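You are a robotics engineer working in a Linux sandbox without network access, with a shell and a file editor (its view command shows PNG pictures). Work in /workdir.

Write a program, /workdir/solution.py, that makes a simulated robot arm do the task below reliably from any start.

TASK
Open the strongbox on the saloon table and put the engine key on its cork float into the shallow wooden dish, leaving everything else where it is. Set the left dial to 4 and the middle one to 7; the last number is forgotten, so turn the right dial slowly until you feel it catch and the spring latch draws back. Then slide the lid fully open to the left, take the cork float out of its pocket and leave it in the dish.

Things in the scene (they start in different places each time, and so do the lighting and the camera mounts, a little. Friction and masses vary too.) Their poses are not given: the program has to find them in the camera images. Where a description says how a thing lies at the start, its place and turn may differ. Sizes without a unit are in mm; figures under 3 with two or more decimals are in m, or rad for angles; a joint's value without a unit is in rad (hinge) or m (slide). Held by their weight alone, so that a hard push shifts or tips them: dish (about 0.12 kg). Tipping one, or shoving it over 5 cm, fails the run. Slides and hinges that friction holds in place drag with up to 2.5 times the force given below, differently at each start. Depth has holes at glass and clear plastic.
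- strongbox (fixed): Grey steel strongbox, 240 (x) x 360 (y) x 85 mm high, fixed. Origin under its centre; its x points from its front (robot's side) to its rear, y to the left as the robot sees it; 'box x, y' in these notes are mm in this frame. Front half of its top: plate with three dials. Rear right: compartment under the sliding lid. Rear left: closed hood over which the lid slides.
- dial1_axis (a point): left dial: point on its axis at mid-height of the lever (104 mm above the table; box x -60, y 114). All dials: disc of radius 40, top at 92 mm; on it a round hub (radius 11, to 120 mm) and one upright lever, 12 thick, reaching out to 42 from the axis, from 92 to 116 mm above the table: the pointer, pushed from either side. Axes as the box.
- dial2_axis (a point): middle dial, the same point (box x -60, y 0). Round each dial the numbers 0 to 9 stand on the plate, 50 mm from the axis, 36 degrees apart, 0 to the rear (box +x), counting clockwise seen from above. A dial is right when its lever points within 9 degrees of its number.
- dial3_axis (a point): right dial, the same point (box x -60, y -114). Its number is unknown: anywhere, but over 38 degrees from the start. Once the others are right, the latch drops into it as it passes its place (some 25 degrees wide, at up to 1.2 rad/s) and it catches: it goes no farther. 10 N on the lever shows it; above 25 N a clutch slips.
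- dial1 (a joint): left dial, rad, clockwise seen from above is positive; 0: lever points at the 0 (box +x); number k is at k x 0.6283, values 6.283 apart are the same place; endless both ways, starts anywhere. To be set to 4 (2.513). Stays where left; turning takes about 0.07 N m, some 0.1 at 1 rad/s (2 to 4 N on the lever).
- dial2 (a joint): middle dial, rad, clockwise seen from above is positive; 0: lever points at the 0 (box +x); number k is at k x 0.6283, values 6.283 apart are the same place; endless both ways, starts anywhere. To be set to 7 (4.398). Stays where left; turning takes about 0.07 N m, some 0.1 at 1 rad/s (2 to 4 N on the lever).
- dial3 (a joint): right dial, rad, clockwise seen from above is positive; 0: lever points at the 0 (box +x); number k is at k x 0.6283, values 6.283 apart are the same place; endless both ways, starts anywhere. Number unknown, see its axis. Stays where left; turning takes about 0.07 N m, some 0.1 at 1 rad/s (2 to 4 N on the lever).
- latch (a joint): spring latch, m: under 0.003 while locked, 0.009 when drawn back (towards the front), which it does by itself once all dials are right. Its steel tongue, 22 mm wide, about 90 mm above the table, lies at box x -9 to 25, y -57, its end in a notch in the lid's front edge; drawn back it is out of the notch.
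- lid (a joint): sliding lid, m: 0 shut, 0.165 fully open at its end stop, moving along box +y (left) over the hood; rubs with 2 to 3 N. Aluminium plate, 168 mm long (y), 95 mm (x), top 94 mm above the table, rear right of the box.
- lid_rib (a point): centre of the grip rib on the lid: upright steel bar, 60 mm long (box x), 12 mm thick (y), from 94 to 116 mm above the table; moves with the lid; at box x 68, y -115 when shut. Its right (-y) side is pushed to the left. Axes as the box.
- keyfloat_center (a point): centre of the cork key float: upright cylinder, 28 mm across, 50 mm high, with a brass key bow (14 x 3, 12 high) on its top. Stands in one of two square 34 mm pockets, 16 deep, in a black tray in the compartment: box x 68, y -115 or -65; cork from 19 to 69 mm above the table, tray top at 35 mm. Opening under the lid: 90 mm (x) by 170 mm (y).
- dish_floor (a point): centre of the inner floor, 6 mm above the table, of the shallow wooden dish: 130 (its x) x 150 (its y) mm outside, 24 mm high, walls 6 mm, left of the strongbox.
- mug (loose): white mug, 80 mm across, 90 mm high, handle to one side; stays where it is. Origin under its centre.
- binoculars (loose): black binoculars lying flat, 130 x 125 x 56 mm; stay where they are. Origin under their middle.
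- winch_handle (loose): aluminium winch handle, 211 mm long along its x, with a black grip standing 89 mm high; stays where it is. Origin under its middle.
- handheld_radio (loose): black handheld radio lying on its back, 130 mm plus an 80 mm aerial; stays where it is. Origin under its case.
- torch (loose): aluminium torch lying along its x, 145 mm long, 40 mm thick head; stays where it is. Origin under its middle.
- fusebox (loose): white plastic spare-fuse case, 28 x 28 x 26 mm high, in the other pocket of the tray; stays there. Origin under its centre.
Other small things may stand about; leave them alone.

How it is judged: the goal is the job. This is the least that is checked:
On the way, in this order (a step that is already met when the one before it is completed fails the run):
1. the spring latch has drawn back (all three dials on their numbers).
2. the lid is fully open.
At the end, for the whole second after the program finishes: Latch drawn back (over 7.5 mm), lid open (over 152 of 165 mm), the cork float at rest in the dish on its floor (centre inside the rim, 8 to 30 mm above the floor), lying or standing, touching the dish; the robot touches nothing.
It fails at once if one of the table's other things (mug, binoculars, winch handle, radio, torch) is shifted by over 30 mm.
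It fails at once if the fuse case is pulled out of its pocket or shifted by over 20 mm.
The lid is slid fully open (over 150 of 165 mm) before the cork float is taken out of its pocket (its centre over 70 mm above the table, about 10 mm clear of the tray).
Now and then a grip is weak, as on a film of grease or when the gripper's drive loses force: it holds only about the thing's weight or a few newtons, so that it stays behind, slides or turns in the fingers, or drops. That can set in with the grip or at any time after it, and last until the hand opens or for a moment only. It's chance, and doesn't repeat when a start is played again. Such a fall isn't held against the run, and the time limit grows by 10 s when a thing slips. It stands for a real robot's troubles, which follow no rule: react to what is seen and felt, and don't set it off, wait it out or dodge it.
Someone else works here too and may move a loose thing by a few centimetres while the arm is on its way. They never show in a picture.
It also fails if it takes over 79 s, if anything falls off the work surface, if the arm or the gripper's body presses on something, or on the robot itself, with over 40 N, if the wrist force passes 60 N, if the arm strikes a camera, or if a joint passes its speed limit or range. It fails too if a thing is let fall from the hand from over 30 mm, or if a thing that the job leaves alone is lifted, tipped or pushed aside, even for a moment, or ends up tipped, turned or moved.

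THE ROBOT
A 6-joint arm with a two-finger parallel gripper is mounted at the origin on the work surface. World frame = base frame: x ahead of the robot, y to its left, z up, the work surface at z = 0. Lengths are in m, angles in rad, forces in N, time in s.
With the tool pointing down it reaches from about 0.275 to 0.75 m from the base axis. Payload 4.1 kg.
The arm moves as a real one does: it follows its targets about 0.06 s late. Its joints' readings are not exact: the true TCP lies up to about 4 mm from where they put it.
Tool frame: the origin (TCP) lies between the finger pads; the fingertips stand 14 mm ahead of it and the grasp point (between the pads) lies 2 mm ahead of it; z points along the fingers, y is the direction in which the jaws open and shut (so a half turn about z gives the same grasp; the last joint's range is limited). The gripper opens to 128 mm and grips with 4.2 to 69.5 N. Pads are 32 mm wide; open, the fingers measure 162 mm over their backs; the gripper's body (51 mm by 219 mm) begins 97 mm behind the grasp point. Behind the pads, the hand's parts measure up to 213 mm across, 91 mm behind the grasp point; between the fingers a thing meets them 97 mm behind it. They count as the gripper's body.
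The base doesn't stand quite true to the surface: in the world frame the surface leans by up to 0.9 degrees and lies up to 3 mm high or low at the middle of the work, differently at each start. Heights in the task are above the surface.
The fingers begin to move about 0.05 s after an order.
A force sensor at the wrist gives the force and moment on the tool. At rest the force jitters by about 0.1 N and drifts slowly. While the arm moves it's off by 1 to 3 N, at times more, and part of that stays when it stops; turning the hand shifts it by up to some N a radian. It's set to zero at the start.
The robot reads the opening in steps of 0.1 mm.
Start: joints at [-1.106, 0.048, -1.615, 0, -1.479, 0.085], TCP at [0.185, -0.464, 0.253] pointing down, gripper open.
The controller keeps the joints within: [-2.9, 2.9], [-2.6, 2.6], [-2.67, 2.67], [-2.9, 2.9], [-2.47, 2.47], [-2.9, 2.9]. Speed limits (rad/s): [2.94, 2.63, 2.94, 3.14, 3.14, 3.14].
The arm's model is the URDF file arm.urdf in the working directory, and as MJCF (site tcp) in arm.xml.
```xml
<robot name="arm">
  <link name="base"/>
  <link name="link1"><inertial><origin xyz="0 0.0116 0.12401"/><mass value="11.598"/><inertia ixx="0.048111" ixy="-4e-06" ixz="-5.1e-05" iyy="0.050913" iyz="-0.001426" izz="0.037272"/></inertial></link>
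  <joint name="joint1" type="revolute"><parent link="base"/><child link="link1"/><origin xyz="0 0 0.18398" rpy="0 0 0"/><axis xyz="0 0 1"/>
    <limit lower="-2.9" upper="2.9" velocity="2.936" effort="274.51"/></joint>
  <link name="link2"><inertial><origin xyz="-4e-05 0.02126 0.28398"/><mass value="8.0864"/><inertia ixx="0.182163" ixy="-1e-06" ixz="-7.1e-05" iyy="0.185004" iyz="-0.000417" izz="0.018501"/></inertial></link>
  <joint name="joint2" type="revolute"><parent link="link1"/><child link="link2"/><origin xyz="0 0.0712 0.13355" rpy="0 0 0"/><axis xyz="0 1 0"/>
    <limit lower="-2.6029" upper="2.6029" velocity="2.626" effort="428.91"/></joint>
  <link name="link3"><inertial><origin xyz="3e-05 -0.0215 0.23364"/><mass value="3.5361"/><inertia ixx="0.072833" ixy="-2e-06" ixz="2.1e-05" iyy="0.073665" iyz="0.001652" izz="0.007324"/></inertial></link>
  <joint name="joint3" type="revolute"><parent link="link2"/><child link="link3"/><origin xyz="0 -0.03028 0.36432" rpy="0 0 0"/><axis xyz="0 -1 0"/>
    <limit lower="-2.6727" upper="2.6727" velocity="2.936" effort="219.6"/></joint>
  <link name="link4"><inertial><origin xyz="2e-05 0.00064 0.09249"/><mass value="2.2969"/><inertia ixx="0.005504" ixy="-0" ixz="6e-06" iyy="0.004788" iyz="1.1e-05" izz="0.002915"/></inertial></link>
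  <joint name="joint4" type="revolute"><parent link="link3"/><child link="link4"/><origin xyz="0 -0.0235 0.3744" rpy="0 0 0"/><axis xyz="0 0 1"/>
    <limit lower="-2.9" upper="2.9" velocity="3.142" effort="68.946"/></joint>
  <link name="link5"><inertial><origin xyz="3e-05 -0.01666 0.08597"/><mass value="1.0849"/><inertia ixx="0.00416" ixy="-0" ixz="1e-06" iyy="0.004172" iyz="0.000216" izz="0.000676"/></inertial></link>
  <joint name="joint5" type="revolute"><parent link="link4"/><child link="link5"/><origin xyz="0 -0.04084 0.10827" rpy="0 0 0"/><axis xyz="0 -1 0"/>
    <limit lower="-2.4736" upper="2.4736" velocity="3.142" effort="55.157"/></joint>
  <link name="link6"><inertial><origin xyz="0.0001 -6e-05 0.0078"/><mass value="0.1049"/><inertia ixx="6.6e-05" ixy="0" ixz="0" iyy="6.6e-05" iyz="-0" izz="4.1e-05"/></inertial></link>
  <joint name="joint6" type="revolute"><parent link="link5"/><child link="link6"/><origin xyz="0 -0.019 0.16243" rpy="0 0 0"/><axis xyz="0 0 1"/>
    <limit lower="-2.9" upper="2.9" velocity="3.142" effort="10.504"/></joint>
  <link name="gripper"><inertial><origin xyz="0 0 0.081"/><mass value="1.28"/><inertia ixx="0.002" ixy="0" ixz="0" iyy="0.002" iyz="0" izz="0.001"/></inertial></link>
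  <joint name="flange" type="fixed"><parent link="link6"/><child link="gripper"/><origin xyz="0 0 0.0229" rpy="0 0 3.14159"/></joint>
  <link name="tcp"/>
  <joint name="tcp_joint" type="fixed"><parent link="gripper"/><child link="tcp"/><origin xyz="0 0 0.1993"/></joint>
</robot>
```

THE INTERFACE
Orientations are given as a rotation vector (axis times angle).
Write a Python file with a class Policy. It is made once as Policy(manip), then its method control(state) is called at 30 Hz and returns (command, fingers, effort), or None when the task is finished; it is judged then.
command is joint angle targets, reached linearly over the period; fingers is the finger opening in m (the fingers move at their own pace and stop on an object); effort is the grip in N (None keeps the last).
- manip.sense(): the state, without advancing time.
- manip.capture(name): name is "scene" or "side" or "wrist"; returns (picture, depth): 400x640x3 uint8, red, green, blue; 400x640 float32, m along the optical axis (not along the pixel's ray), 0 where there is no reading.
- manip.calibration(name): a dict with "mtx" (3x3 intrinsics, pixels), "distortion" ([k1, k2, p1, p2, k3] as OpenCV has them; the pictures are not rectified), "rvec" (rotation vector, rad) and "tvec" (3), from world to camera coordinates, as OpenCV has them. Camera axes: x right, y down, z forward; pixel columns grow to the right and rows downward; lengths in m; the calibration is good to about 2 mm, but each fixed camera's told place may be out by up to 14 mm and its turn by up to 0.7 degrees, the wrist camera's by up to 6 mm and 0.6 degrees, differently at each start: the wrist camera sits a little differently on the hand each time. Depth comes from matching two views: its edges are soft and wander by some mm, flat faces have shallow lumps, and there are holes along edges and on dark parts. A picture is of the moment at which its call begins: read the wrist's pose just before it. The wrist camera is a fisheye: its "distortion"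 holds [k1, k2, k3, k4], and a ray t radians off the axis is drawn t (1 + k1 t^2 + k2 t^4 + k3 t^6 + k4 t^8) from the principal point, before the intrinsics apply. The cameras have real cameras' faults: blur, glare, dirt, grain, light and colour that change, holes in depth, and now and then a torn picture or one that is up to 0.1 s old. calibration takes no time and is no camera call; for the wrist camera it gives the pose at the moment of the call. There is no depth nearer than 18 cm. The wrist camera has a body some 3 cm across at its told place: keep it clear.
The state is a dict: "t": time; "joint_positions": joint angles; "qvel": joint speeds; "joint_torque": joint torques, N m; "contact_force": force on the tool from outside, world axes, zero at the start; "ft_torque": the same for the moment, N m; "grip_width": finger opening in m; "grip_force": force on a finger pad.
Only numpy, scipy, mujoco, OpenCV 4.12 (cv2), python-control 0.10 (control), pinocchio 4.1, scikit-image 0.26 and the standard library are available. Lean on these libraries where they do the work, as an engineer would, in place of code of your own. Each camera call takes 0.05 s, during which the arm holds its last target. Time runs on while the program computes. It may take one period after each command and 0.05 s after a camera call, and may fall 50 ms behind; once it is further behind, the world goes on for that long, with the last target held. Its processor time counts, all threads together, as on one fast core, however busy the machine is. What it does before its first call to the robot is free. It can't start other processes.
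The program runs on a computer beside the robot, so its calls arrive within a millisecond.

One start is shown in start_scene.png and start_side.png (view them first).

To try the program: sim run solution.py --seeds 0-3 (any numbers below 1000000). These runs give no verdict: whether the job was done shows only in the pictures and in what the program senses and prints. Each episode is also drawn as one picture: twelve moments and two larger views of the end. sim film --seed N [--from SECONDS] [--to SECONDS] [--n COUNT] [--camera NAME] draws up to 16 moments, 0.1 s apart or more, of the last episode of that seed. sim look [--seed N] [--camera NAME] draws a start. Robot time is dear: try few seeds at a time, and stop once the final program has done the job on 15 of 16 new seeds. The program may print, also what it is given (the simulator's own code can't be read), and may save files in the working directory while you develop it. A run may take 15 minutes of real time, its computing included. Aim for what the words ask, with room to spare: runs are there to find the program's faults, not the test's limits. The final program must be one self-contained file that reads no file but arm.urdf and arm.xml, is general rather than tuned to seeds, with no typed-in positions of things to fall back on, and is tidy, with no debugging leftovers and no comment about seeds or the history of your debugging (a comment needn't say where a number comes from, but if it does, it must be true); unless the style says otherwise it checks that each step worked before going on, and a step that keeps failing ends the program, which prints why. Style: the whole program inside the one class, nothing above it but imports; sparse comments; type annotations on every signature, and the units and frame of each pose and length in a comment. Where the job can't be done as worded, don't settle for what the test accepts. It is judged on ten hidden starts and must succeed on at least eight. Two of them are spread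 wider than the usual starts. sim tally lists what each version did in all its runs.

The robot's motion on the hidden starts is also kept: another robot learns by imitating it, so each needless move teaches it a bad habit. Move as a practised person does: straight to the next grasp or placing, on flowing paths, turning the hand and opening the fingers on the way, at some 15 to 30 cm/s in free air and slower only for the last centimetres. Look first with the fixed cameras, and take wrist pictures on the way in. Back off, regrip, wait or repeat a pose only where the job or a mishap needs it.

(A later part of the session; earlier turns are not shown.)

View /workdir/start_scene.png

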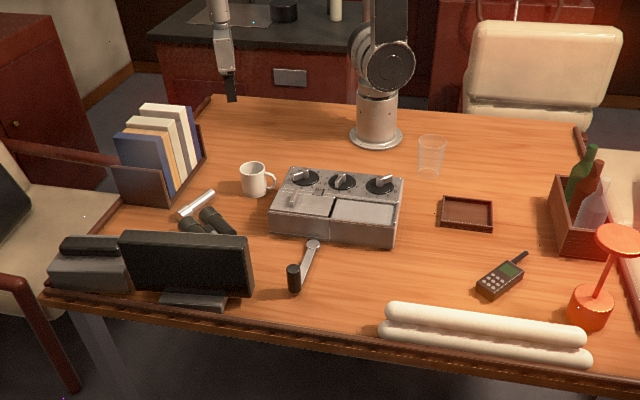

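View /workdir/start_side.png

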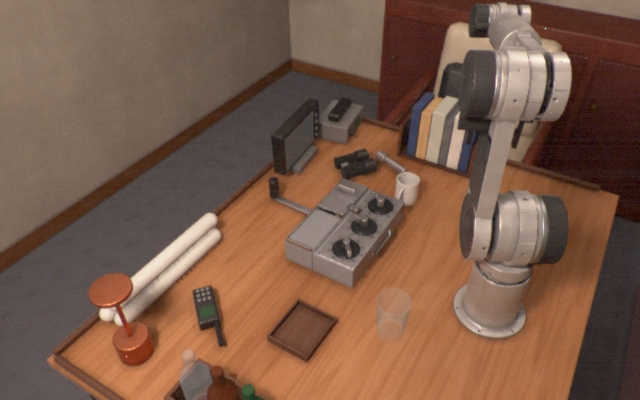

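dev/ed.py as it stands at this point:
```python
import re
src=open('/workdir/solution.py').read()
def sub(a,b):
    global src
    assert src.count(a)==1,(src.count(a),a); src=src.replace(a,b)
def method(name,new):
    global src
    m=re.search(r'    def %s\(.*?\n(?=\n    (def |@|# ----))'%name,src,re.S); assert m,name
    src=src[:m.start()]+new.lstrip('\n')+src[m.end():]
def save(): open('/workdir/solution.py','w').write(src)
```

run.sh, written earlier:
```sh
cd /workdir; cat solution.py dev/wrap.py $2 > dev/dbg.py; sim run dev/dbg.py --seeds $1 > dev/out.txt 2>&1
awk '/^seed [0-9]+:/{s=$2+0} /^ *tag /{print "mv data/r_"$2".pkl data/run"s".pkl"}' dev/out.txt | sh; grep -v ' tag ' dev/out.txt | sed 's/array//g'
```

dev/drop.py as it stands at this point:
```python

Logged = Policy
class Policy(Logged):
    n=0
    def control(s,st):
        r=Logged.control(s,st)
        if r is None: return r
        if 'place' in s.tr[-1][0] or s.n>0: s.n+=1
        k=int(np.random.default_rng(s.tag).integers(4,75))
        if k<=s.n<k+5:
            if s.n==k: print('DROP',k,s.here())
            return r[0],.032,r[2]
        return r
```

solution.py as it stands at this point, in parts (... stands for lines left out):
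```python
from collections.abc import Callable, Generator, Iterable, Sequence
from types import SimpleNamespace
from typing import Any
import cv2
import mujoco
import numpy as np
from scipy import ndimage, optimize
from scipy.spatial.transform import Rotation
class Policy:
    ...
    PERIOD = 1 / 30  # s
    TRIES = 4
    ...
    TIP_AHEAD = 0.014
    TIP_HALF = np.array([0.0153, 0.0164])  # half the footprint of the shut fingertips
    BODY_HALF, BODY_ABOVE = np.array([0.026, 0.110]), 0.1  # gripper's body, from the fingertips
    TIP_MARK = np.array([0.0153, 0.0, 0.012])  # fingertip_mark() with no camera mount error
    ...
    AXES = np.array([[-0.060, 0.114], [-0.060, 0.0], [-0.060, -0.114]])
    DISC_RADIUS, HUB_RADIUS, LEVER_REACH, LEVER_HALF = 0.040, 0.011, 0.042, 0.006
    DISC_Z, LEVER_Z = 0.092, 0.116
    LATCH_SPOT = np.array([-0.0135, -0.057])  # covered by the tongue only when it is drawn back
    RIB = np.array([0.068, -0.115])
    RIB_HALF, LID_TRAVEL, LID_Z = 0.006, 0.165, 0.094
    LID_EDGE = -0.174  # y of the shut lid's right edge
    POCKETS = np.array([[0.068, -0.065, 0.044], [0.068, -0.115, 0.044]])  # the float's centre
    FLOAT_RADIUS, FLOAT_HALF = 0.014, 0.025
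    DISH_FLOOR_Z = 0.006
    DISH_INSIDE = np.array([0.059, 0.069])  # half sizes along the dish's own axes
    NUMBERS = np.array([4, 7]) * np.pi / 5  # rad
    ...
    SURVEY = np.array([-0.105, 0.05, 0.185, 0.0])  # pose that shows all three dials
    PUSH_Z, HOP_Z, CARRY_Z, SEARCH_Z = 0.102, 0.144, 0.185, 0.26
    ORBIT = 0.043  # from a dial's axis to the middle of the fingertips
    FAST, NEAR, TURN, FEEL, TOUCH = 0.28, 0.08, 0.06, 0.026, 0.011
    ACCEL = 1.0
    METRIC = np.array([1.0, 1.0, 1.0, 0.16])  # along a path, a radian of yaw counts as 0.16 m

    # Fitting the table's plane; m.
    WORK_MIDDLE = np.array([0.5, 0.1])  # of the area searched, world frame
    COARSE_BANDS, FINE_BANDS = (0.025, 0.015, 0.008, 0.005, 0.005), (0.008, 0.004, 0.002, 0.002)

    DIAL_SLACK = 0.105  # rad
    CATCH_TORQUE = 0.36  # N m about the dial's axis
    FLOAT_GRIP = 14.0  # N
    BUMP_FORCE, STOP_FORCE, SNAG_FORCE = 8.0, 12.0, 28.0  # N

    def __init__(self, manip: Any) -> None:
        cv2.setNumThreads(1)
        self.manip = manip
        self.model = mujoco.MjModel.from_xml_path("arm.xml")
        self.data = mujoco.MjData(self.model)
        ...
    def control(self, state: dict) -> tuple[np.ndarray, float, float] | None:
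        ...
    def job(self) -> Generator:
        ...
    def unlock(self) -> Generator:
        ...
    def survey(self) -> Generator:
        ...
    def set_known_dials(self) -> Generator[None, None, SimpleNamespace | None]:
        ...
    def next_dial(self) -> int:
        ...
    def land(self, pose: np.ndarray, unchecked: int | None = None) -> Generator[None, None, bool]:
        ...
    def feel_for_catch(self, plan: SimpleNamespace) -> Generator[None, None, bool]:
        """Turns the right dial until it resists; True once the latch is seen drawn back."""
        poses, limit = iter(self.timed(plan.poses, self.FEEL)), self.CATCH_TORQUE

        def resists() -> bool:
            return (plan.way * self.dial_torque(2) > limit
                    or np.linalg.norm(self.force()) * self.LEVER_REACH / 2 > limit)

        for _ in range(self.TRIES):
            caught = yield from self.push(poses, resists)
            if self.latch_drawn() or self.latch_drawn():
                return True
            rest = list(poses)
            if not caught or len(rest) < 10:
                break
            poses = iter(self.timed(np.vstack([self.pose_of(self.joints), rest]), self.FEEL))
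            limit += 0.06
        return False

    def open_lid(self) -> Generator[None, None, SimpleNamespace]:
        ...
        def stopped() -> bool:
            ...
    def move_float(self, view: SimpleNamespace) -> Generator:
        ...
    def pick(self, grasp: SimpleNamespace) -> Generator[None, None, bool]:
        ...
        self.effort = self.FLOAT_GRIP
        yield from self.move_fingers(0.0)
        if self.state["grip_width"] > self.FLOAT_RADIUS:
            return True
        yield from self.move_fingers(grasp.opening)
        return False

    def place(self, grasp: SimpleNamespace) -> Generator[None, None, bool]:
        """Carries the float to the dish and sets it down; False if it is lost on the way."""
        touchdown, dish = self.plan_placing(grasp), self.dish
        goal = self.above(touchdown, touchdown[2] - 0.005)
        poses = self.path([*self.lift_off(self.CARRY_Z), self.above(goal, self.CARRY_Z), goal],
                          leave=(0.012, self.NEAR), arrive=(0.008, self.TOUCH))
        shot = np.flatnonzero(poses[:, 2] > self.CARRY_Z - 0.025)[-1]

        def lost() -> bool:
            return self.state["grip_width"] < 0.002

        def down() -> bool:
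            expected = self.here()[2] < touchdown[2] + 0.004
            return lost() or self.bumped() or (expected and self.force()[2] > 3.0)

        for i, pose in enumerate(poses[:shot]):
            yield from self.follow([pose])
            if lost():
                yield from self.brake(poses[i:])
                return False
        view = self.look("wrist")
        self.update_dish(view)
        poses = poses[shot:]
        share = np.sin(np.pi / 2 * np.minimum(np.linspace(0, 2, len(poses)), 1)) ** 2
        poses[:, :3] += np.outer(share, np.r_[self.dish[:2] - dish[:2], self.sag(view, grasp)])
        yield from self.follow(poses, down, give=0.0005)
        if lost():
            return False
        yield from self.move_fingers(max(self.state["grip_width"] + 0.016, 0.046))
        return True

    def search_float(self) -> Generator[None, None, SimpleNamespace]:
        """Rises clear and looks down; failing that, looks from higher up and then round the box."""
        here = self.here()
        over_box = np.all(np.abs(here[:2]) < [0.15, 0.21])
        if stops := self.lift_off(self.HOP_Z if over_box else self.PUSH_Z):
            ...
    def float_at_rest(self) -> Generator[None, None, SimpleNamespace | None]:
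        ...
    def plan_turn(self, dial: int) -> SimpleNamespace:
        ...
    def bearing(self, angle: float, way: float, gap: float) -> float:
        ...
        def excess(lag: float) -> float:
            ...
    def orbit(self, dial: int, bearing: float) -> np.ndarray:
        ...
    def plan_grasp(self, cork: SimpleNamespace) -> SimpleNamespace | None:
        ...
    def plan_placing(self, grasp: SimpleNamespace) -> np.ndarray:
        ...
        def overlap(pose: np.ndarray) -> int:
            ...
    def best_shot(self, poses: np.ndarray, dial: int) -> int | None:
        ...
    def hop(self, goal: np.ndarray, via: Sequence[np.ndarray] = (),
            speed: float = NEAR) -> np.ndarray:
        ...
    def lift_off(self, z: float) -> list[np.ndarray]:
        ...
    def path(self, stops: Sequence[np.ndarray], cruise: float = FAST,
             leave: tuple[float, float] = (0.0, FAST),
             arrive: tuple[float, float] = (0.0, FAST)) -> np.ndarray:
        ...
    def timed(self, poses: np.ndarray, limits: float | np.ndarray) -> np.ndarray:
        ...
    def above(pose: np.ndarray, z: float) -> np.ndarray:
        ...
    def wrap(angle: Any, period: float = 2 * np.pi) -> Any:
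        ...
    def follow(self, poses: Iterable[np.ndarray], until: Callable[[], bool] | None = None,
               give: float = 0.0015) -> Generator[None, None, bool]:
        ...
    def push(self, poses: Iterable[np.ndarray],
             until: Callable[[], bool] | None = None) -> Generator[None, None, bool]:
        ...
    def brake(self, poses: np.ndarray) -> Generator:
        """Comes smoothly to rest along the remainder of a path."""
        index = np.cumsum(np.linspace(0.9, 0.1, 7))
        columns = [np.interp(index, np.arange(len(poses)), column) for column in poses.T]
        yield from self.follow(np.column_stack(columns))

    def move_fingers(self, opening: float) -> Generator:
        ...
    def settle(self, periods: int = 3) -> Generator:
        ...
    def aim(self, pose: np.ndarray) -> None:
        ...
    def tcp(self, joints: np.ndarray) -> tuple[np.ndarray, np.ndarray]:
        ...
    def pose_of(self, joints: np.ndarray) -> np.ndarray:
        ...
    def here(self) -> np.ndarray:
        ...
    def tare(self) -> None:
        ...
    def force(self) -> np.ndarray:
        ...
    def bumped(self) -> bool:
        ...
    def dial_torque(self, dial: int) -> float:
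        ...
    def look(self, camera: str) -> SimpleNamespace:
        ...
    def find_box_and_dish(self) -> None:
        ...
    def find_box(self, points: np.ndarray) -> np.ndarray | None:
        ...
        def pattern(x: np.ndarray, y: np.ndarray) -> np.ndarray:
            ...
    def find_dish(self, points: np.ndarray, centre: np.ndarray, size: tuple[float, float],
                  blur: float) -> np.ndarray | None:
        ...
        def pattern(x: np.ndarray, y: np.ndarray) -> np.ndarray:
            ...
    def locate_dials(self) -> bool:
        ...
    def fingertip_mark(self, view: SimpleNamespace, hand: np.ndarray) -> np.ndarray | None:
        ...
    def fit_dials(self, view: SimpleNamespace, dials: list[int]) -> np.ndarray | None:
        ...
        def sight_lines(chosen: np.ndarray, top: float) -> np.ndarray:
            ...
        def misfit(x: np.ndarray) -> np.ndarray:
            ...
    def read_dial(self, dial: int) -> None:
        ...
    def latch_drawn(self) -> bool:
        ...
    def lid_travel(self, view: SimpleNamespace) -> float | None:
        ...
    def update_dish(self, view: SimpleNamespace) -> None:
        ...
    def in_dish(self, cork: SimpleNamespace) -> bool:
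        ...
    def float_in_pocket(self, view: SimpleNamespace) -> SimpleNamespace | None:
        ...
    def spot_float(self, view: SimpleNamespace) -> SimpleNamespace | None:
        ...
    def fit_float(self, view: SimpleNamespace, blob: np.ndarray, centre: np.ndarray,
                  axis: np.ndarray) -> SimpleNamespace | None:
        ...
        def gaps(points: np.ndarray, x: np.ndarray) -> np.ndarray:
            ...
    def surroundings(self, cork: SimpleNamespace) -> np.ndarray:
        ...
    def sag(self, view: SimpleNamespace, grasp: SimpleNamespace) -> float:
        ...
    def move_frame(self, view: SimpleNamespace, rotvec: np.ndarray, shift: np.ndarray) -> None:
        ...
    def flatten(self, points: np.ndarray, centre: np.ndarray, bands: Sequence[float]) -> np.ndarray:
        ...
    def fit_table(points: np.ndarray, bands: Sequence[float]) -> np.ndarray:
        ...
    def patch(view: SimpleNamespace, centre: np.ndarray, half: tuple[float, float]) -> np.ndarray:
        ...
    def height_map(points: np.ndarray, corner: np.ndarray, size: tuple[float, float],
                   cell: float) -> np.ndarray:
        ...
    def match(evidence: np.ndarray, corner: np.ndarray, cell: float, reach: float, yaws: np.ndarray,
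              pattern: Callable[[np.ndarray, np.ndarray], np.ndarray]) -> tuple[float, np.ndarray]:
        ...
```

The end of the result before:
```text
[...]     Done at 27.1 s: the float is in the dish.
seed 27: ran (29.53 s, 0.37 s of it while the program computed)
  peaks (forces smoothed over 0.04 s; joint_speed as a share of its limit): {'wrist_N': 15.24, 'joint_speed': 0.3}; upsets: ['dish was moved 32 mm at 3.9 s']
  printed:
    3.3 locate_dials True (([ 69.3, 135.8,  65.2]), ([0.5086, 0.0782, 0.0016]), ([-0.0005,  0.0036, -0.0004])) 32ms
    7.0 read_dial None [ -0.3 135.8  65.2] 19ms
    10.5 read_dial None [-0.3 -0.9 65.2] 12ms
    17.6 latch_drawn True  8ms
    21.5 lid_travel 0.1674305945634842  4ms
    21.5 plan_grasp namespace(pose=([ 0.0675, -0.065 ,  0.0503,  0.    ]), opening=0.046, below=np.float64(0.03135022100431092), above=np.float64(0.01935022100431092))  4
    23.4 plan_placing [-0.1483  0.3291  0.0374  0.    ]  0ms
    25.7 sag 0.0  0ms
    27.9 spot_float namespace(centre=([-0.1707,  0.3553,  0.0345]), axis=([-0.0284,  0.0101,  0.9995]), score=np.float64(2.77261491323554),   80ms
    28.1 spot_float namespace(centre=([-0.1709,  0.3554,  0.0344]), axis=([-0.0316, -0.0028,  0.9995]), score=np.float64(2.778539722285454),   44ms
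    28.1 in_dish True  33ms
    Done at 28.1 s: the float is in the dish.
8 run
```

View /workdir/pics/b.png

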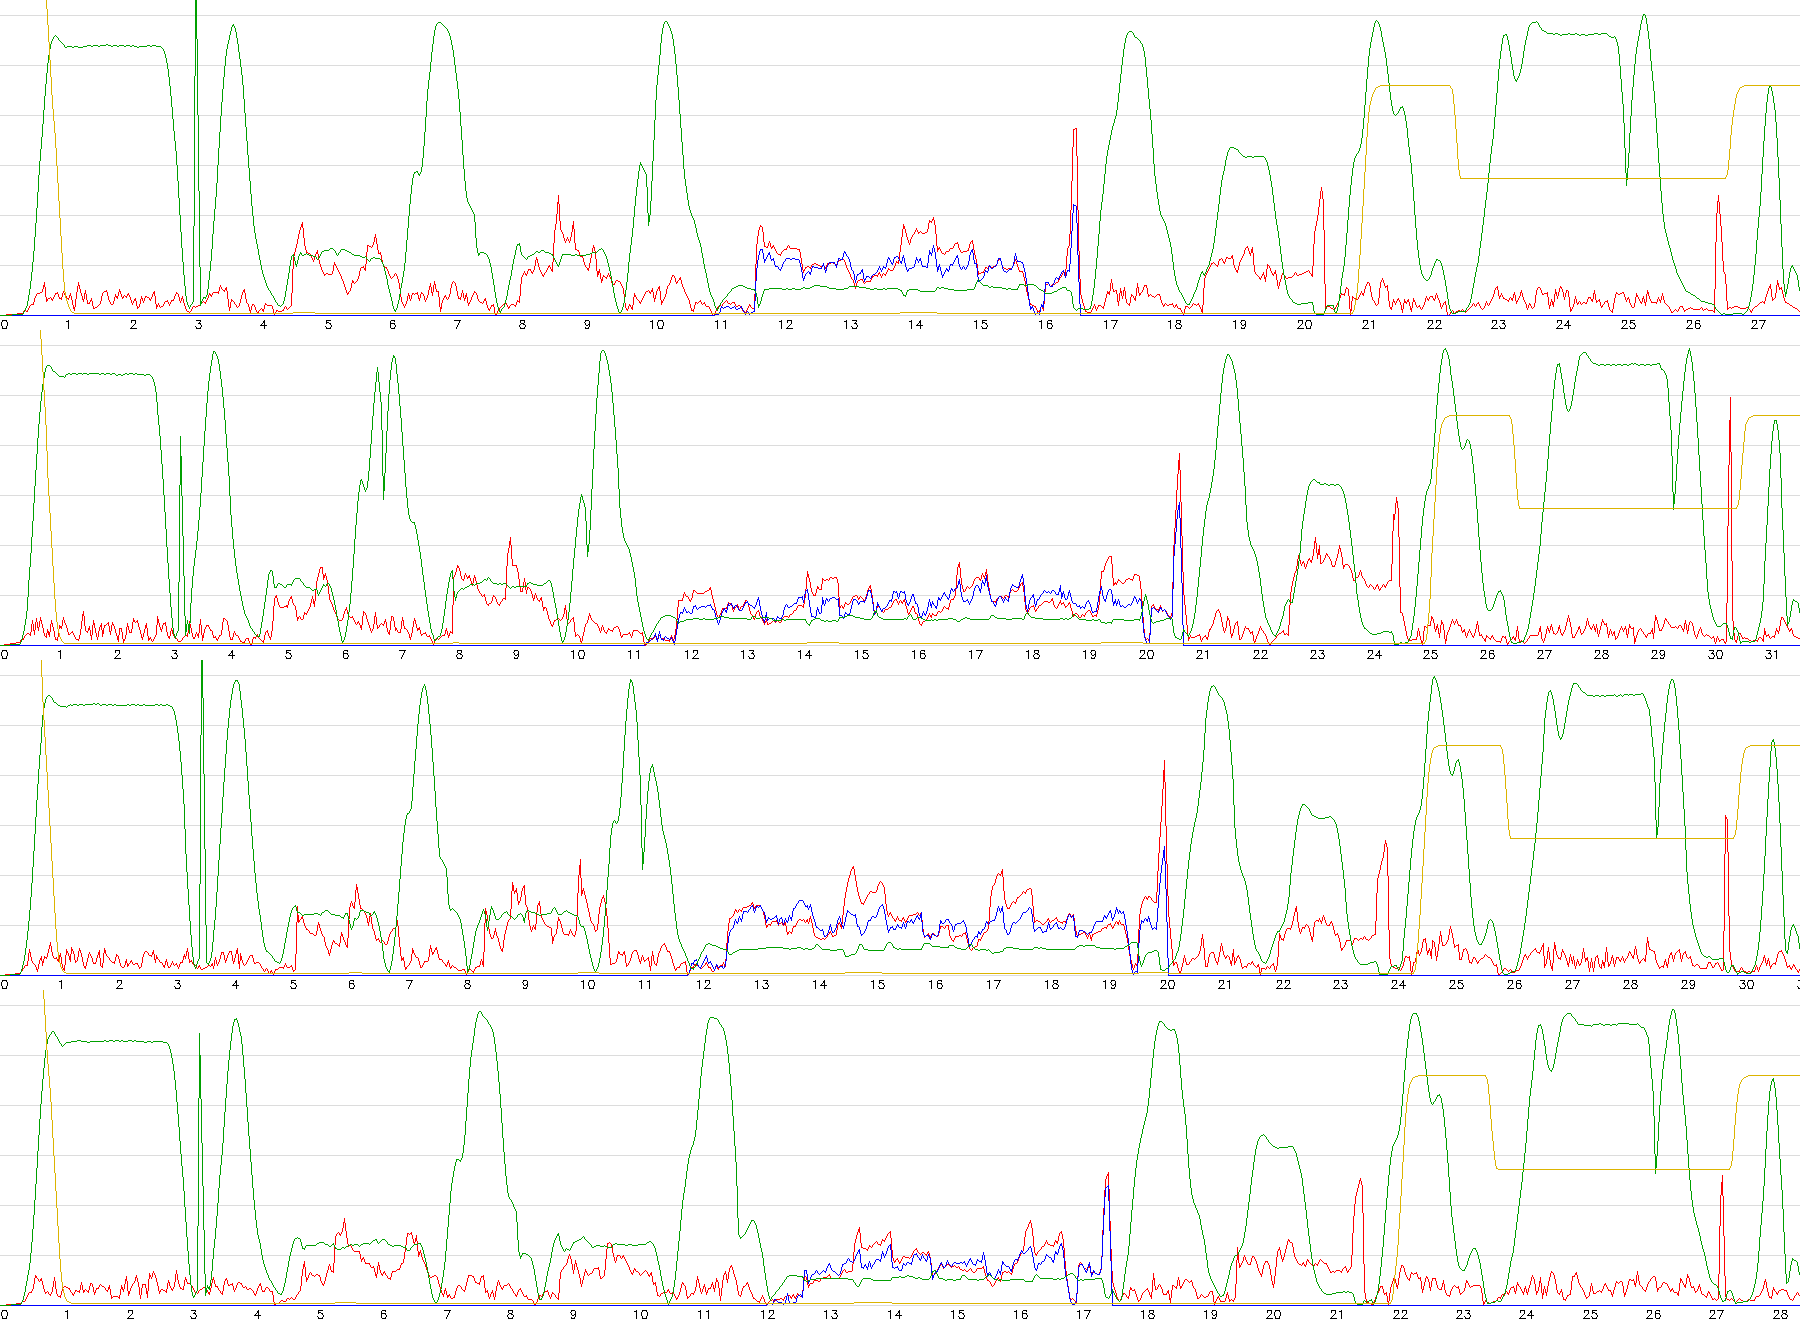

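```bash
cd /workdir; cat > dev/e4.py <<'E'
from ed import *
method('place','''
    def place(self, grasp: SimpleNamespace) -> Generator[None, None, bool]:
        """Carries the float to the dish and sets it down; False if it is lost on the way."""
        touchdown = self.plan_placing(grasp)
        goal = self.above(touchdown, touchdown[2] - 0.004)
        poses = self.path([*self.lift_off(self.CARRY_Z), self.above(goal, self.CARRY_Z), goal],
                          leave=(0.012, self.NEAR), arrive=(0.009, self.TOUCH))
        shot = np.flatnonzero(poses[:, 2] > self.CARRY_Z - 0.025)[-1]

        def down() -> bool:
            expected = self.here()[2] < poses[-1, 2] + 0.009
            return self.force()[2] > (self.TOUCH_FORCE if expected else self.BUMP_FORCE)

        for i, pose in enumerate(poses):
            if i == shot:
                poses[i:, :3] += self.course_correction(grasp, len(poses) - i)
            if (yield from self.follow([pose], down if i > shot else None, give=0.0005)):
                break
            if self.state["grip_width"] < 0.002:
                yield from self.brake(poses[i:])
                return False
        yield from self.move_fingers(max(self.state["grip_width"] + 0.016, 0.046))
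        return True

    def course_correction(self, grasp: SimpleNamespace, count: int) -> np.ndarray:
        """Smoothly growing offsets (m) that allow for a moved dish and a float that has slid."""
        view, before = self.look("wrist"), self.dish
        self.update_dish(view)
        share = np.sin(np.pi / 2 * np.minimum(np.linspace(0, 2, count), 1)) ** 2
        return np.outer(share, np.r_[self.dish[:2] - before[:2], self.sag(view, grasp)])
''')
sub("np.linspace(0.9, 0.1, 7)","np.linspace(0.8, 0.1, 5)")
sub("self.follow(np.column_stack(columns))","self.follow(np.column_stack(columns), self.bumped)")
sub("BUMP_FORCE, STOP_FORCE, SNAG_FORCE = 8.0,","TOUCH_FORCE, BUMP_FORCE, STOP_FORCE, SNAG_FORCE = 3.0, 8.0,")
sub('''        poses, limit = iter(self.timed(plan.poses, self.FEEL)), self.CATCH_TORQUE''','''        poses, firmness = iter(self.timed(plan.poses, self.FEEL)), 1.0''')
sub('''> limit
                    or np.linalg.norm(self.force()) * self.LEVER_REACH / 2 > limit)''','''> firmness * self.CATCH_TORQUE
                    or np.linalg.norm(self.force()) > firmness * self.CATCH_FORCE)''')
sub("limit += 0.06","firmness += 0.15")
sub("CATCH_TORQUE = 0.36  # N m about the dial's axis","CATCH_TORQUE, CATCH_FORCE = 0.35, 14.5  # N m about the dial's axis, N")
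save()
E
grep -q "def course_correction" solution.py || python3 dev/e4.py
cat dev/drop.py - > dev/fault.py <<'E'
    faults=0
    def plan_turn(s,dial):
        p=Logged.plan_turn(s,dial)
        if s.faults==0 and dial==s.tag%4 and dial<2:
            s.faults=1; p.poses=p.poses[:-35]; print('SHORT TURN',dial)
        return p
    calls=0
    def dial_torque(s,d):
        if s.tag%4==2 and s.tr and 'feel' in s.tr[-1][0]:
            s.calls+=1
            if s.calls in(41,42): print('FALSE CATCH'); return 5*np.sign(Logged.dial_torque(s,d))
        return Logged.dial_torque(s,d)
E
sed -i 's/integers(4,75)/integers(22,85)/' dev/fault.py
sh dev/run.sh 30-37 dev/fault.py | grep -v -e find_box -e drawn, -e lid_tr -e locate -e 'sag 0.0 ' | sed 's/np.float64//g;s/namespace//' | cut -c1-130
```

```text
seed 30: ran (30.61 s, 0.39 s of it while the program computed)
  peaks (forces smoothed over 0.04 s; joint_speed as a share of its limit): {'wrist_N': 13.16, 'joint_speed': 0.28}
  printed:
    6.7 read_dial None [ -0.4 -43.8  12.7] 20ms
    8.5 read_dial None [-0.4  0.3 12.7] 15ms
    14.3 latch_drawn True  8ms
    18.1 plan_grasp (pose=([ 0.0669, -0.1157,  0.0504,  0.    ]), opening=0.046, below=(0.031211721038647354), above=(0.0192117210
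    20.2 plan_placing [-0.0655  0.3717  0.0372  0.    ]  0ms
    DROP 62 [-0.0245  0.2229  0.1879 -0.0009]
    22.7 sag 0.025211721038647356  3ms
    23.0 spot_float (centre=([-0.04  ,  0.2793,  0.0239]), axis=([-0.0347,  0.0125,  0.9993]), score=(2.7518518518518515),   46ms
    23.1 spot_float (centre=([-0.0402,  0.2793,  0.0239]), axis=([-0.0292, -0.0024,  0.9996]), score=(2.737696335078534),   50ms
    23.1 in_dish False  36ms
    23.1 plan_grasp (pose=([-0.0402,  0.2793,  0.0299,  0.    ]), opening=0.046, below=(0.03139941605700094), above=(0.01939941605
    25.0 plan_placing [-0.0695  0.3837  0.0374  0.    ]  0ms
    29.0 spot_float (centre=([-0.0696,  0.3882,  0.0297]), axis=([-0.0089,  0.0093,  0.9999]), score=(2.7603435844383837),   33ms
    29.1 spot_float (centre=([-0.0695,  0.389 ,  0.03  ]), axis=([-0.0034,  0.0046,  1.    ]), score=(2.7364382407356524),   60ms
    29.1 in_dish True  34ms
    Done at 29.1 s: the float is in the dish.
seed 31: stopped at 38.34 s: the program stopped with an error, or used up its computing time (38.34 s, 0.21 s of it while the pro
  peaks (forces smoothed over 0.04 s; joint_speed as a share of its limit): {'wrist_N': 18.07, 'joint_speed': 0.56}; upsets: ['dis
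  printed:
    Traceback (most recent call last):
      File "/workdir/dev/dbg.py", line 914, in control
        r=Logged.control(s,st)
      File "/workdir/dev/dbg.py", line 907, in control
        if r is None: pickle.dump((s.views,s.tr,s.box_rot,s.box_pos,s.dish),open('data/r_%d.pkl'%s.tag,'wb'))
                      ~~~~~~~~~~~^^^^^^^^^^^^^^^^^^^^^^^^^^^^^^^^^^^^^^^^^^^^^^^^^^^^^^^^^^^^^^^^^^^^^^^^^^^^
    OSError: [Errno 27] File too large
    SHORT TURN 1
    6.5 read_dial None [  -2.  -153.6   40.5] 16ms
    9.8 read_dial None [ -2.  -24.   40.5] 16ms
    13.9 read_dial None [-2.   1.9 40.5] 14ms
    22.7 latch_drawn True  11ms
    26.8 plan_grasp (pose=([ 0.0687, -0.0627,  0.051 ,  0.    ]), opening=0.046, below=(0.03160592351069493), above=(0.01960592351
    28.8 plan_placing [-0.1582  0.4006  0.0376  0.    ]  1ms
    DROP 66 [-0.1018  0.2866  0.1878 -0.    ]
    31.3 sag 0.025605923510694927  0ms
    31.6 spot_float (centre=([-0.1458,  0.279 ,  0.0171]), axis=([-0.3073, -0.9516,  0.0089]), score=(2.8949494949494947),   70ms
    31.9 spot_float (centre=([-0.1462,  0.2799,  0.017 ]), axis=([-0.2854, -0.9584, -0.0006]), score=(2.8897435897435897),   27ms
    31.9 in_dish False  0ms
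    31.9 plan_grasp (pose=([-0.1462,  0.2799,  0.0084,  1.2814]), opening=0.056, below=(0.005399684365939489), above=(0.0226316072
    34.2 plan_placing [-0.1462  0.4326  0.0114  1.2814]  0ms
    38.0 spot_float (centre=([-0.1414,  0.4309,  0.0237]), axis=([-0.296 , -0.9552, -0.0021]), score=(2.8980353634577605),   29ms
    38.3 spot_float (centre=([-0.1413,  0.4306,  0.0237]), axis=([0.299 , 0.9542, 0.0029]), score=(2.8936656568438446),   30ms
    38.3 in_dish True  35ms
    Done at 38.3 s: the float is in the dish.
seed 32: ran (33.37 s, 0.36 s of it while the program computed)
  peaks (forces smoothed over 0.04 s; joint_speed as a share of its limit): {'wrist_N': 13.2, 'joint_speed': 0.36}
  printed:
    SHORT TURN 0
    6.4 read_dial None [  26.  -168.7   45.1] 12ms
    10.6 read_dial None [  -4.2 -168.7   45.1] 19ms
    14.3 read_dial None [-4.2 -0.5 45.1] 13ms
    22.6 latch_drawn True  14ms
    26.7 plan_grasp (pose=([ 0.0675, -0.1139,  0.0516,  0.    ]), opening=0.046, below=(0.031289099273524766), above=(0.0192890992
    28.8 plan_placing [-0.0667  0.3478  0.0373  0.    ]  0ms
    DROP 66 [-0.0426  0.2599  0.1864  0.0014]
    31.6 spot_float (centre=([-0.0594,  0.3665,  0.0197]), axis=([-0.1005,  0.9949,  0.0068]), score=(2.8850500298147557),   59ms
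    31.9 spot_float (centre=([-0.0597,  0.3682,  0.0197]), axis=([-0.121 ,  0.9927,  0.0014]), score=(2.886908468320088),   57ms
    31.9 in_dish True  31ms
    Done at 31.9 s: the float is in the dish.
seed 33: stopped at 28.36 s: the program stopped with an error, or used up its computing time (28.36 s, 0.23 s of it while the pro
  peaks (forces smoothed over 0.04 s; joint_speed as a share of its limit): {'wrist_N': 12.4, 'joint_speed': 0.31}
  printed:
    Traceback (most recent call last):
      File "/workdir/dev/dbg.py", line 914, in control
        r=Logged.control(s,st)
      File "/workdir/dev/dbg.py", line 907, in control
        if r is None: pickle.dump((s.views,s.tr,s.box_rot,s.box_pos,s.dish),open('data/r_%d.pkl'%s.tag,'wb'))
                      ~~~~~~~~~~~^^^^^^^^^^^^^^^^^^^^^^^^^^^^^^^^^^^^^^^^^^^^^^^^^^^^^^^^^^^^^^^^^^^^^^^^^^^^
    OSError: [Errno 27] File too large
    SHORT TURN 1
    6.2 read_dial None [  -2.9 -105.8   35.3] 17ms
    9.1 read_dial None [ -2.9 -17.2  35.3] 15ms
    13.1 read_dial None [-2.9  3.4 35.3] 16ms
    19.2 latch_drawn True  11ms
    23.1 plan_grasp (pose=([ 0.0676, -0.0636,  0.0507,  0.    ]), opening=0.046, below=(0.03130006508284802), above=(0.01930006508
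    25.1 plan_placing [-0.1517  0.3209  0.0373  0.    ]  0ms
    DROP 25 [ 0.0629 -0.0503  0.166  -0.0034]
    26.6 spot_float (centre=([ 0.038 , -0.1197,  0.0486]), axis=([ 0.173 , -0.9849,  0.0122]), score=(2.3116733649981733),   34ms
    26.8 spot_float (centre=([ 0.0383, -0.1201,  0.0486]), axis=([-0.2018,  0.9793,  0.0141]), score=(2.3459499540418234),   30ms
    26.8 in_dish False  0ms
    26.8 plan_grasp None  12ms
    27.0 spot_float (centre=([ 0.038 , -0.1198,  0.0488]), axis=([ 0.1583, -0.9874,  0.007 ]), score=(2.374338504244739),   25ms
    27.2 spot_float (centre=([ 0.038 , -0.1198,  0.0488]), axis=([-0.1498,  0.9887,  0.005 ]), score=(2.3262009666479746),   29ms
    27.2 in_dish False  0ms
    27.2 plan_grasp None  16ms
    27.3 spot_float (centre=([ 0.0379, -0.1201,  0.0488]), axis=([ 0.1534, -0.9882,  0.    ]), score=(2.3343501190183042),   28ms
    27.6 spot_float (centre=([ 0.0378, -0.1201,  0.0488]), axis=([ 0.1736, -0.9847, -0.0116]), score=(2.3461934333054506),   32ms
    27.6 in_dish False  0ms
    27.6 plan_grasp None  20ms
    27.7 spot_float (centre=([ 0.0381, -0.1203,  0.0487]), axis=([ 0.1649, -0.9863,  0.0055]), score=(2.335351049868766),   25ms
    27.9 spot_float (centre=([ 0.0379, -0.1202,  0.0488]), axis=([-0.1546,  0.9878,  0.019 ]), score=(2.336726155131842),   33ms
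    27.9 in_dish False  0ms
    27.9 plan_grasp None  15ms
    28.1 spot_float (centre=([ 0.0376, -0.1193,  0.0489]), axis=([ 0.144 , -0.9896,  0.0039]), score=(2.32965323636073),   25ms
    28.3 spot_float (centre=([ 0.038 , -0.1199,  0.0485]), axis=([ 0.1632, -0.9864, -0.0209]), score=(2.300241183023168),   26ms
    28.3 in_dish False  0ms
    Gave up at 28.3 s: the float lies where the fingers cannot get round it
seed 34: ran (36.56 s, 0.29 s of it while the program computed)
  peaks (forces smoothed over 0.04 s; joint_speed as a share of its limit): {'wrist_N': 13.68, 'joint_speed': 0.49}
  printed:
    7.1 read_dial None [ -2.7 177.5  65.3] 12ms
    10.9 read_dial None [-2.7 -1.8 65.3] 14ms
    19.9 latch_drawn True  13ms
    23.8 plan_grasp (pose=([ 0.0674, -0.1143,  0.0511,  0.    ]), opening=0.046, below=(0.032128173366835606), above=(0.0201281733
    25.9 plan_placing [-0.0681  0.3599  0.0381  0.    ]  0ms
    DROP 54 [-0.0084  0.151   0.1875  0.0006]
    28.3 spot_float (centre=([-0.0245,  0.2504,  0.0162]), axis=([-0.0468,  0.9989,  0.0022]), score=(2.8913773920783266),   37ms
    28.6 spot_float (centre=([-0.0247,  0.252 ,  0.0162]), axis=([-0.0578,  0.9983,  0.0033]), score=(2.855374538821871),   23ms
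    28.6 in_dish False  31ms
    28.6 plan_grasp (pose=([-0.0247,  0.252 ,  0.0073, -1.5129]), opening=0.056, below=(0.005244369349868699), above=(0.0229210646
    31.0 plan_placing [-0.0681  0.3639  0.0112 -1.5129]  0ms
    34.9 spot_float (centre=([-0.0722,  0.3777,  0.0231]), axis=([-0.0558,  0.9984,  0.0024]), score=(2.892992700729927),   24ms
    35.1 spot_float (centre=([-0.0723,  0.3776,  0.0231]), axis=([-0.0478,  0.9988,  0.0055]), score=(2.880288639799207),   44ms
    35.1 in_dish True  37ms
    Done at 35.1 s: the float is in the dish.
seed 35: stopped at 41.01 s: the program stopped with an error, or used up its computing time (41.01 s, 0.23 s of it while the pro
  peaks (forces smoothed over 0.04 s; joint_speed as a share of its limit): {'wrist_N': 18.98, 'joint_speed': 0.49}; upsets: ['dis
  printed:
    Traceback (most recent call last):
      File "/workdir/dev/dbg.py", line 914, in control
        r=Logged.control(s,st)
      File "/workdir/dev/dbg.py", line 907, in control
        if r is None: pickle.dump((s.views,s.tr,s.box_rot,s.box_pos,s.dish),open('data/r_%d.pkl'%s.tag,'wb'))
                      ~~~~~~~~~~~^^^^^^^^^^^^^^^^^^^^^^^^^^^^^^^^^^^^^^^^^^^^^^^^^^^^^^^^^^^^^^^^^^^^^^^^^^^^
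    OSError: [Errno 27] File too large
    7.3 read_dial None [ -1.  104.1  46.2] 15ms
    10.7 read_dial None [-1.  -2.3 46.2] 14ms
    19.2 latch_drawn True  10ms
    23.0 plan_grasp (pose=([ 0.0683, -0.1169,  0.0514,  0.    ]), opening=0.046, below=(0.03158067215137635), above=(0.01958067215
    25.1 plan_placing [-0.066   0.412   0.0376  0.    ]  0ms
    DROP 56 [-0.0038  0.1696  0.1879 -0.0001]
    27.6 spot_float (centre=([-0.0258,  0.284 ,  0.0131]), axis=([-0.1198,  0.9928,  0.0007]), score=(2.9),   37ms
    27.9 spot_float (centre=([-0.0253,  0.283 ,  0.0133]), axis=([-0.156 ,  0.9878,  0.0005]), score=(2.889795918367347),   26ms
    27.9 in_dish False  31ms
    27.9 plan_grasp (pose=([-0.0253,  0.283 ,  0.0043, -1.4141]), opening=0.056, below=(0.005011459977883036), above=(0.0230114599
    30.9 spot_float (centre=([-0.0263,  0.285 ,  0.0135]), axis=([-0.1243,  0.9922,  0.0045]), score=(2.9),   54ms
    31.2 spot_float (centre=([-0.0264,  0.2847,  0.0135]), axis=([-0.1418,  0.9899,  0.0038]), score=(2.9),   42ms
    31.2 in_dish False  0ms
    31.2 plan_grasp (pose=([-0.0264,  0.2847,  0.0049, -1.4285]), opening=0.056, below=(0.005495388215771819), above=(0.0226963279
    33.9 spot_float (centre=([-0.0281,  0.2796,  0.0108]), axis=([-0.0995,  0.995 ,  0.0043]), score=(2.8941176470588235),   57ms
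    34.2 spot_float (centre=([-0.0262,  0.2824,  0.0135]), axis=([-0.1476,  0.989 ,  0.0034]), score=(2.9),   48ms
    34.4 spot_float (centre=([-0.0256,  0.2806,  0.0136]), axis=([-0.131 ,  0.9914, -0.0021]), score=(2.897856705450092),   45ms
    34.4 in_dish False  0ms
    34.4 plan_grasp (pose=([-0.0256,  0.2806,  0.0048, -1.4394]), opening=0.056, below=(0.0053008655686204685), above=(0.022803646
    36.4 plan_placing [-0.058   0.44    0.0113 -1.4394]  0ms
    40.7 spot_float (centre=([-0.0575,  0.4446,  0.0193]), axis=([-0.1278,  0.9918, -0.0071]), score=(2.894077583654131),   24ms
    41.0 spot_float (centre=([-0.058 ,  0.4447,  0.0191]), axis=([-0.128 ,  0.9917, -0.0102]), score=(2.8956114686951433),   24ms
    41.0 in_dish True  35ms
    Done at 41.0 s: the float is in the dish.
seed 36: stopped at 28.12 s: the force at the wrist passed 60 N (28.12 s, 0.23 s of it while the program computed)
  peaks (forces smoothed over 0.04 s; joint_speed as a share of its limit): {'wrist_N': 63.88, 'joint_speed': 0.32}
  printed:
    SHORT TURN 1
    7.0 read_dial None [ -1.1 -91.3  59.4] 15ms
    9.2 read_dial None [ -1.1 -12.3  59.4] 15ms
    13.4 read_dial None [-1.1  2.4 59.4] 14ms
    19.5 latch_drawn True  13ms
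    23.4 plan_grasp (pose=([ 0.0669, -0.0647,  0.0493,  0.    ]), opening=0.046, below=(0.031189981751667886), above=(0.0191899817
    25.4 plan_placing [-0.169   0.28    0.0372  0.    ]  3ms
    DROP 69 [-0.1575  0.2685  0.1628 -0.0001]
seed 37: stopped at 31.98 s: the program stopped with an error, or used up its computing time (31.98 s, 0.28 s of it while the pro
  peaks (forces smoothed over 0.04 s; joint_speed as a share of its limit): {'wrist_N': 12.46, 'joint_speed': 0.47}
  printed:
    Traceback (most recent call last):
      File "/workdir/dev/dbg.py", line 914, in control
        r=Logged.control(s,st)
      File "/workdir/dev/dbg.py", line 907, in control
        if r is None: pickle.dump((s.views,s.tr,s.box_rot,s.box_pos,s.dish),open('data/r_%d.pkl'%s.tag,'wb'))
                      ~~~~~~~~~~~^^^^^^^^^^^^^^^^^^^^^^^^^^^^^^^^^^^^^^^^^^^^^^^^^^^^^^^^^^^^^^^^^^^^^^^^^^^^
    OSError: [Errno 27] File too large
    6.9 read_dial None [-2.8 69.1 67.9] 18ms
    10.0 read_dial None [-2.8  0.1 67.9] 13ms
    FALSE CATCH
    FALSE CATCH
    11.8 latch_drawn False  12ms
    11.8 latch_drawn False  13ms
    14.9 latch_drawn True  12ms
    18.9 plan_grasp (pose=([ 0.0674, -0.115 ,  0.0503,  0.    ]), opening=0.046, below=(0.03145296814630377), above=(0.01945296814
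    21.0 plan_placing [-0.0517  0.4205  0.0375  0.    ]  0ms
    DROP 66 [-0.0161  0.2631  0.1881 -0.0014]
    23.6 sag 0.025452968146303767  0ms
    23.9 spot_float (centre=([-0.0281,  0.3325,  0.0278]), axis=([ 0.0595, -0.7476, -0.6615]), score=(2.8947368421052633),   54ms
    24.1 spot_float (centre=([-0.0277,  0.3332,  0.0276]), axis=([ 0.0519, -0.7339, -0.6773]), score=(2.896742671009772),   77ms
    24.1 in_dish False  32ms
    24.1 plan_grasp (pose=([-0.0271,  0.3253,  0.0186, -1.5001]), opening=0.056, below=(0.018232567625454915), above=(0.0362325676
    26.6 plan_placing [-0.0477  0.4285  0.0242 -1.5001]  0ms
    27.9 sag 0.016970172426611897  4ms
    30.9 spot_float (centre=([-0.05  ,  0.4393,  0.0227]), axis=([-0.0045,  1.    , -0.008 ]), score=(2.7826216895378537),   32ms
    31.2 spot_float (centre=([-0.0487,  0.4371,  0.0216]), axis=([ 0.2299, -0.9474, -0.2228]), score=(2.7188080064616695),   30ms
    31.4 spot_float (centre=([-0.0499,  0.4431,  0.0223]), axis=([-0.0357,  0.9985, -0.0412]), score=(2.864576802507837),   26ms
    31.7 spot_float (centre=([-0.0493,  0.435 ,  0.0218]), axis=([ 0.1582, -0.961 , -0.2267]), score=(2.649301563542708),   33ms
    31.9 spot_float (centre=([-0.0488,  0.4359,  0.0213]), axis=([ 0.141 , -0.9808, -0.1343]), score=(2.716494215978752),   29ms
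    31.9 in_dish True  32ms
    Done at 31.9 s: the float is in the dish.
8 run
mv: cannot stat 'data/r_940461.pkl': No such file or directory
```

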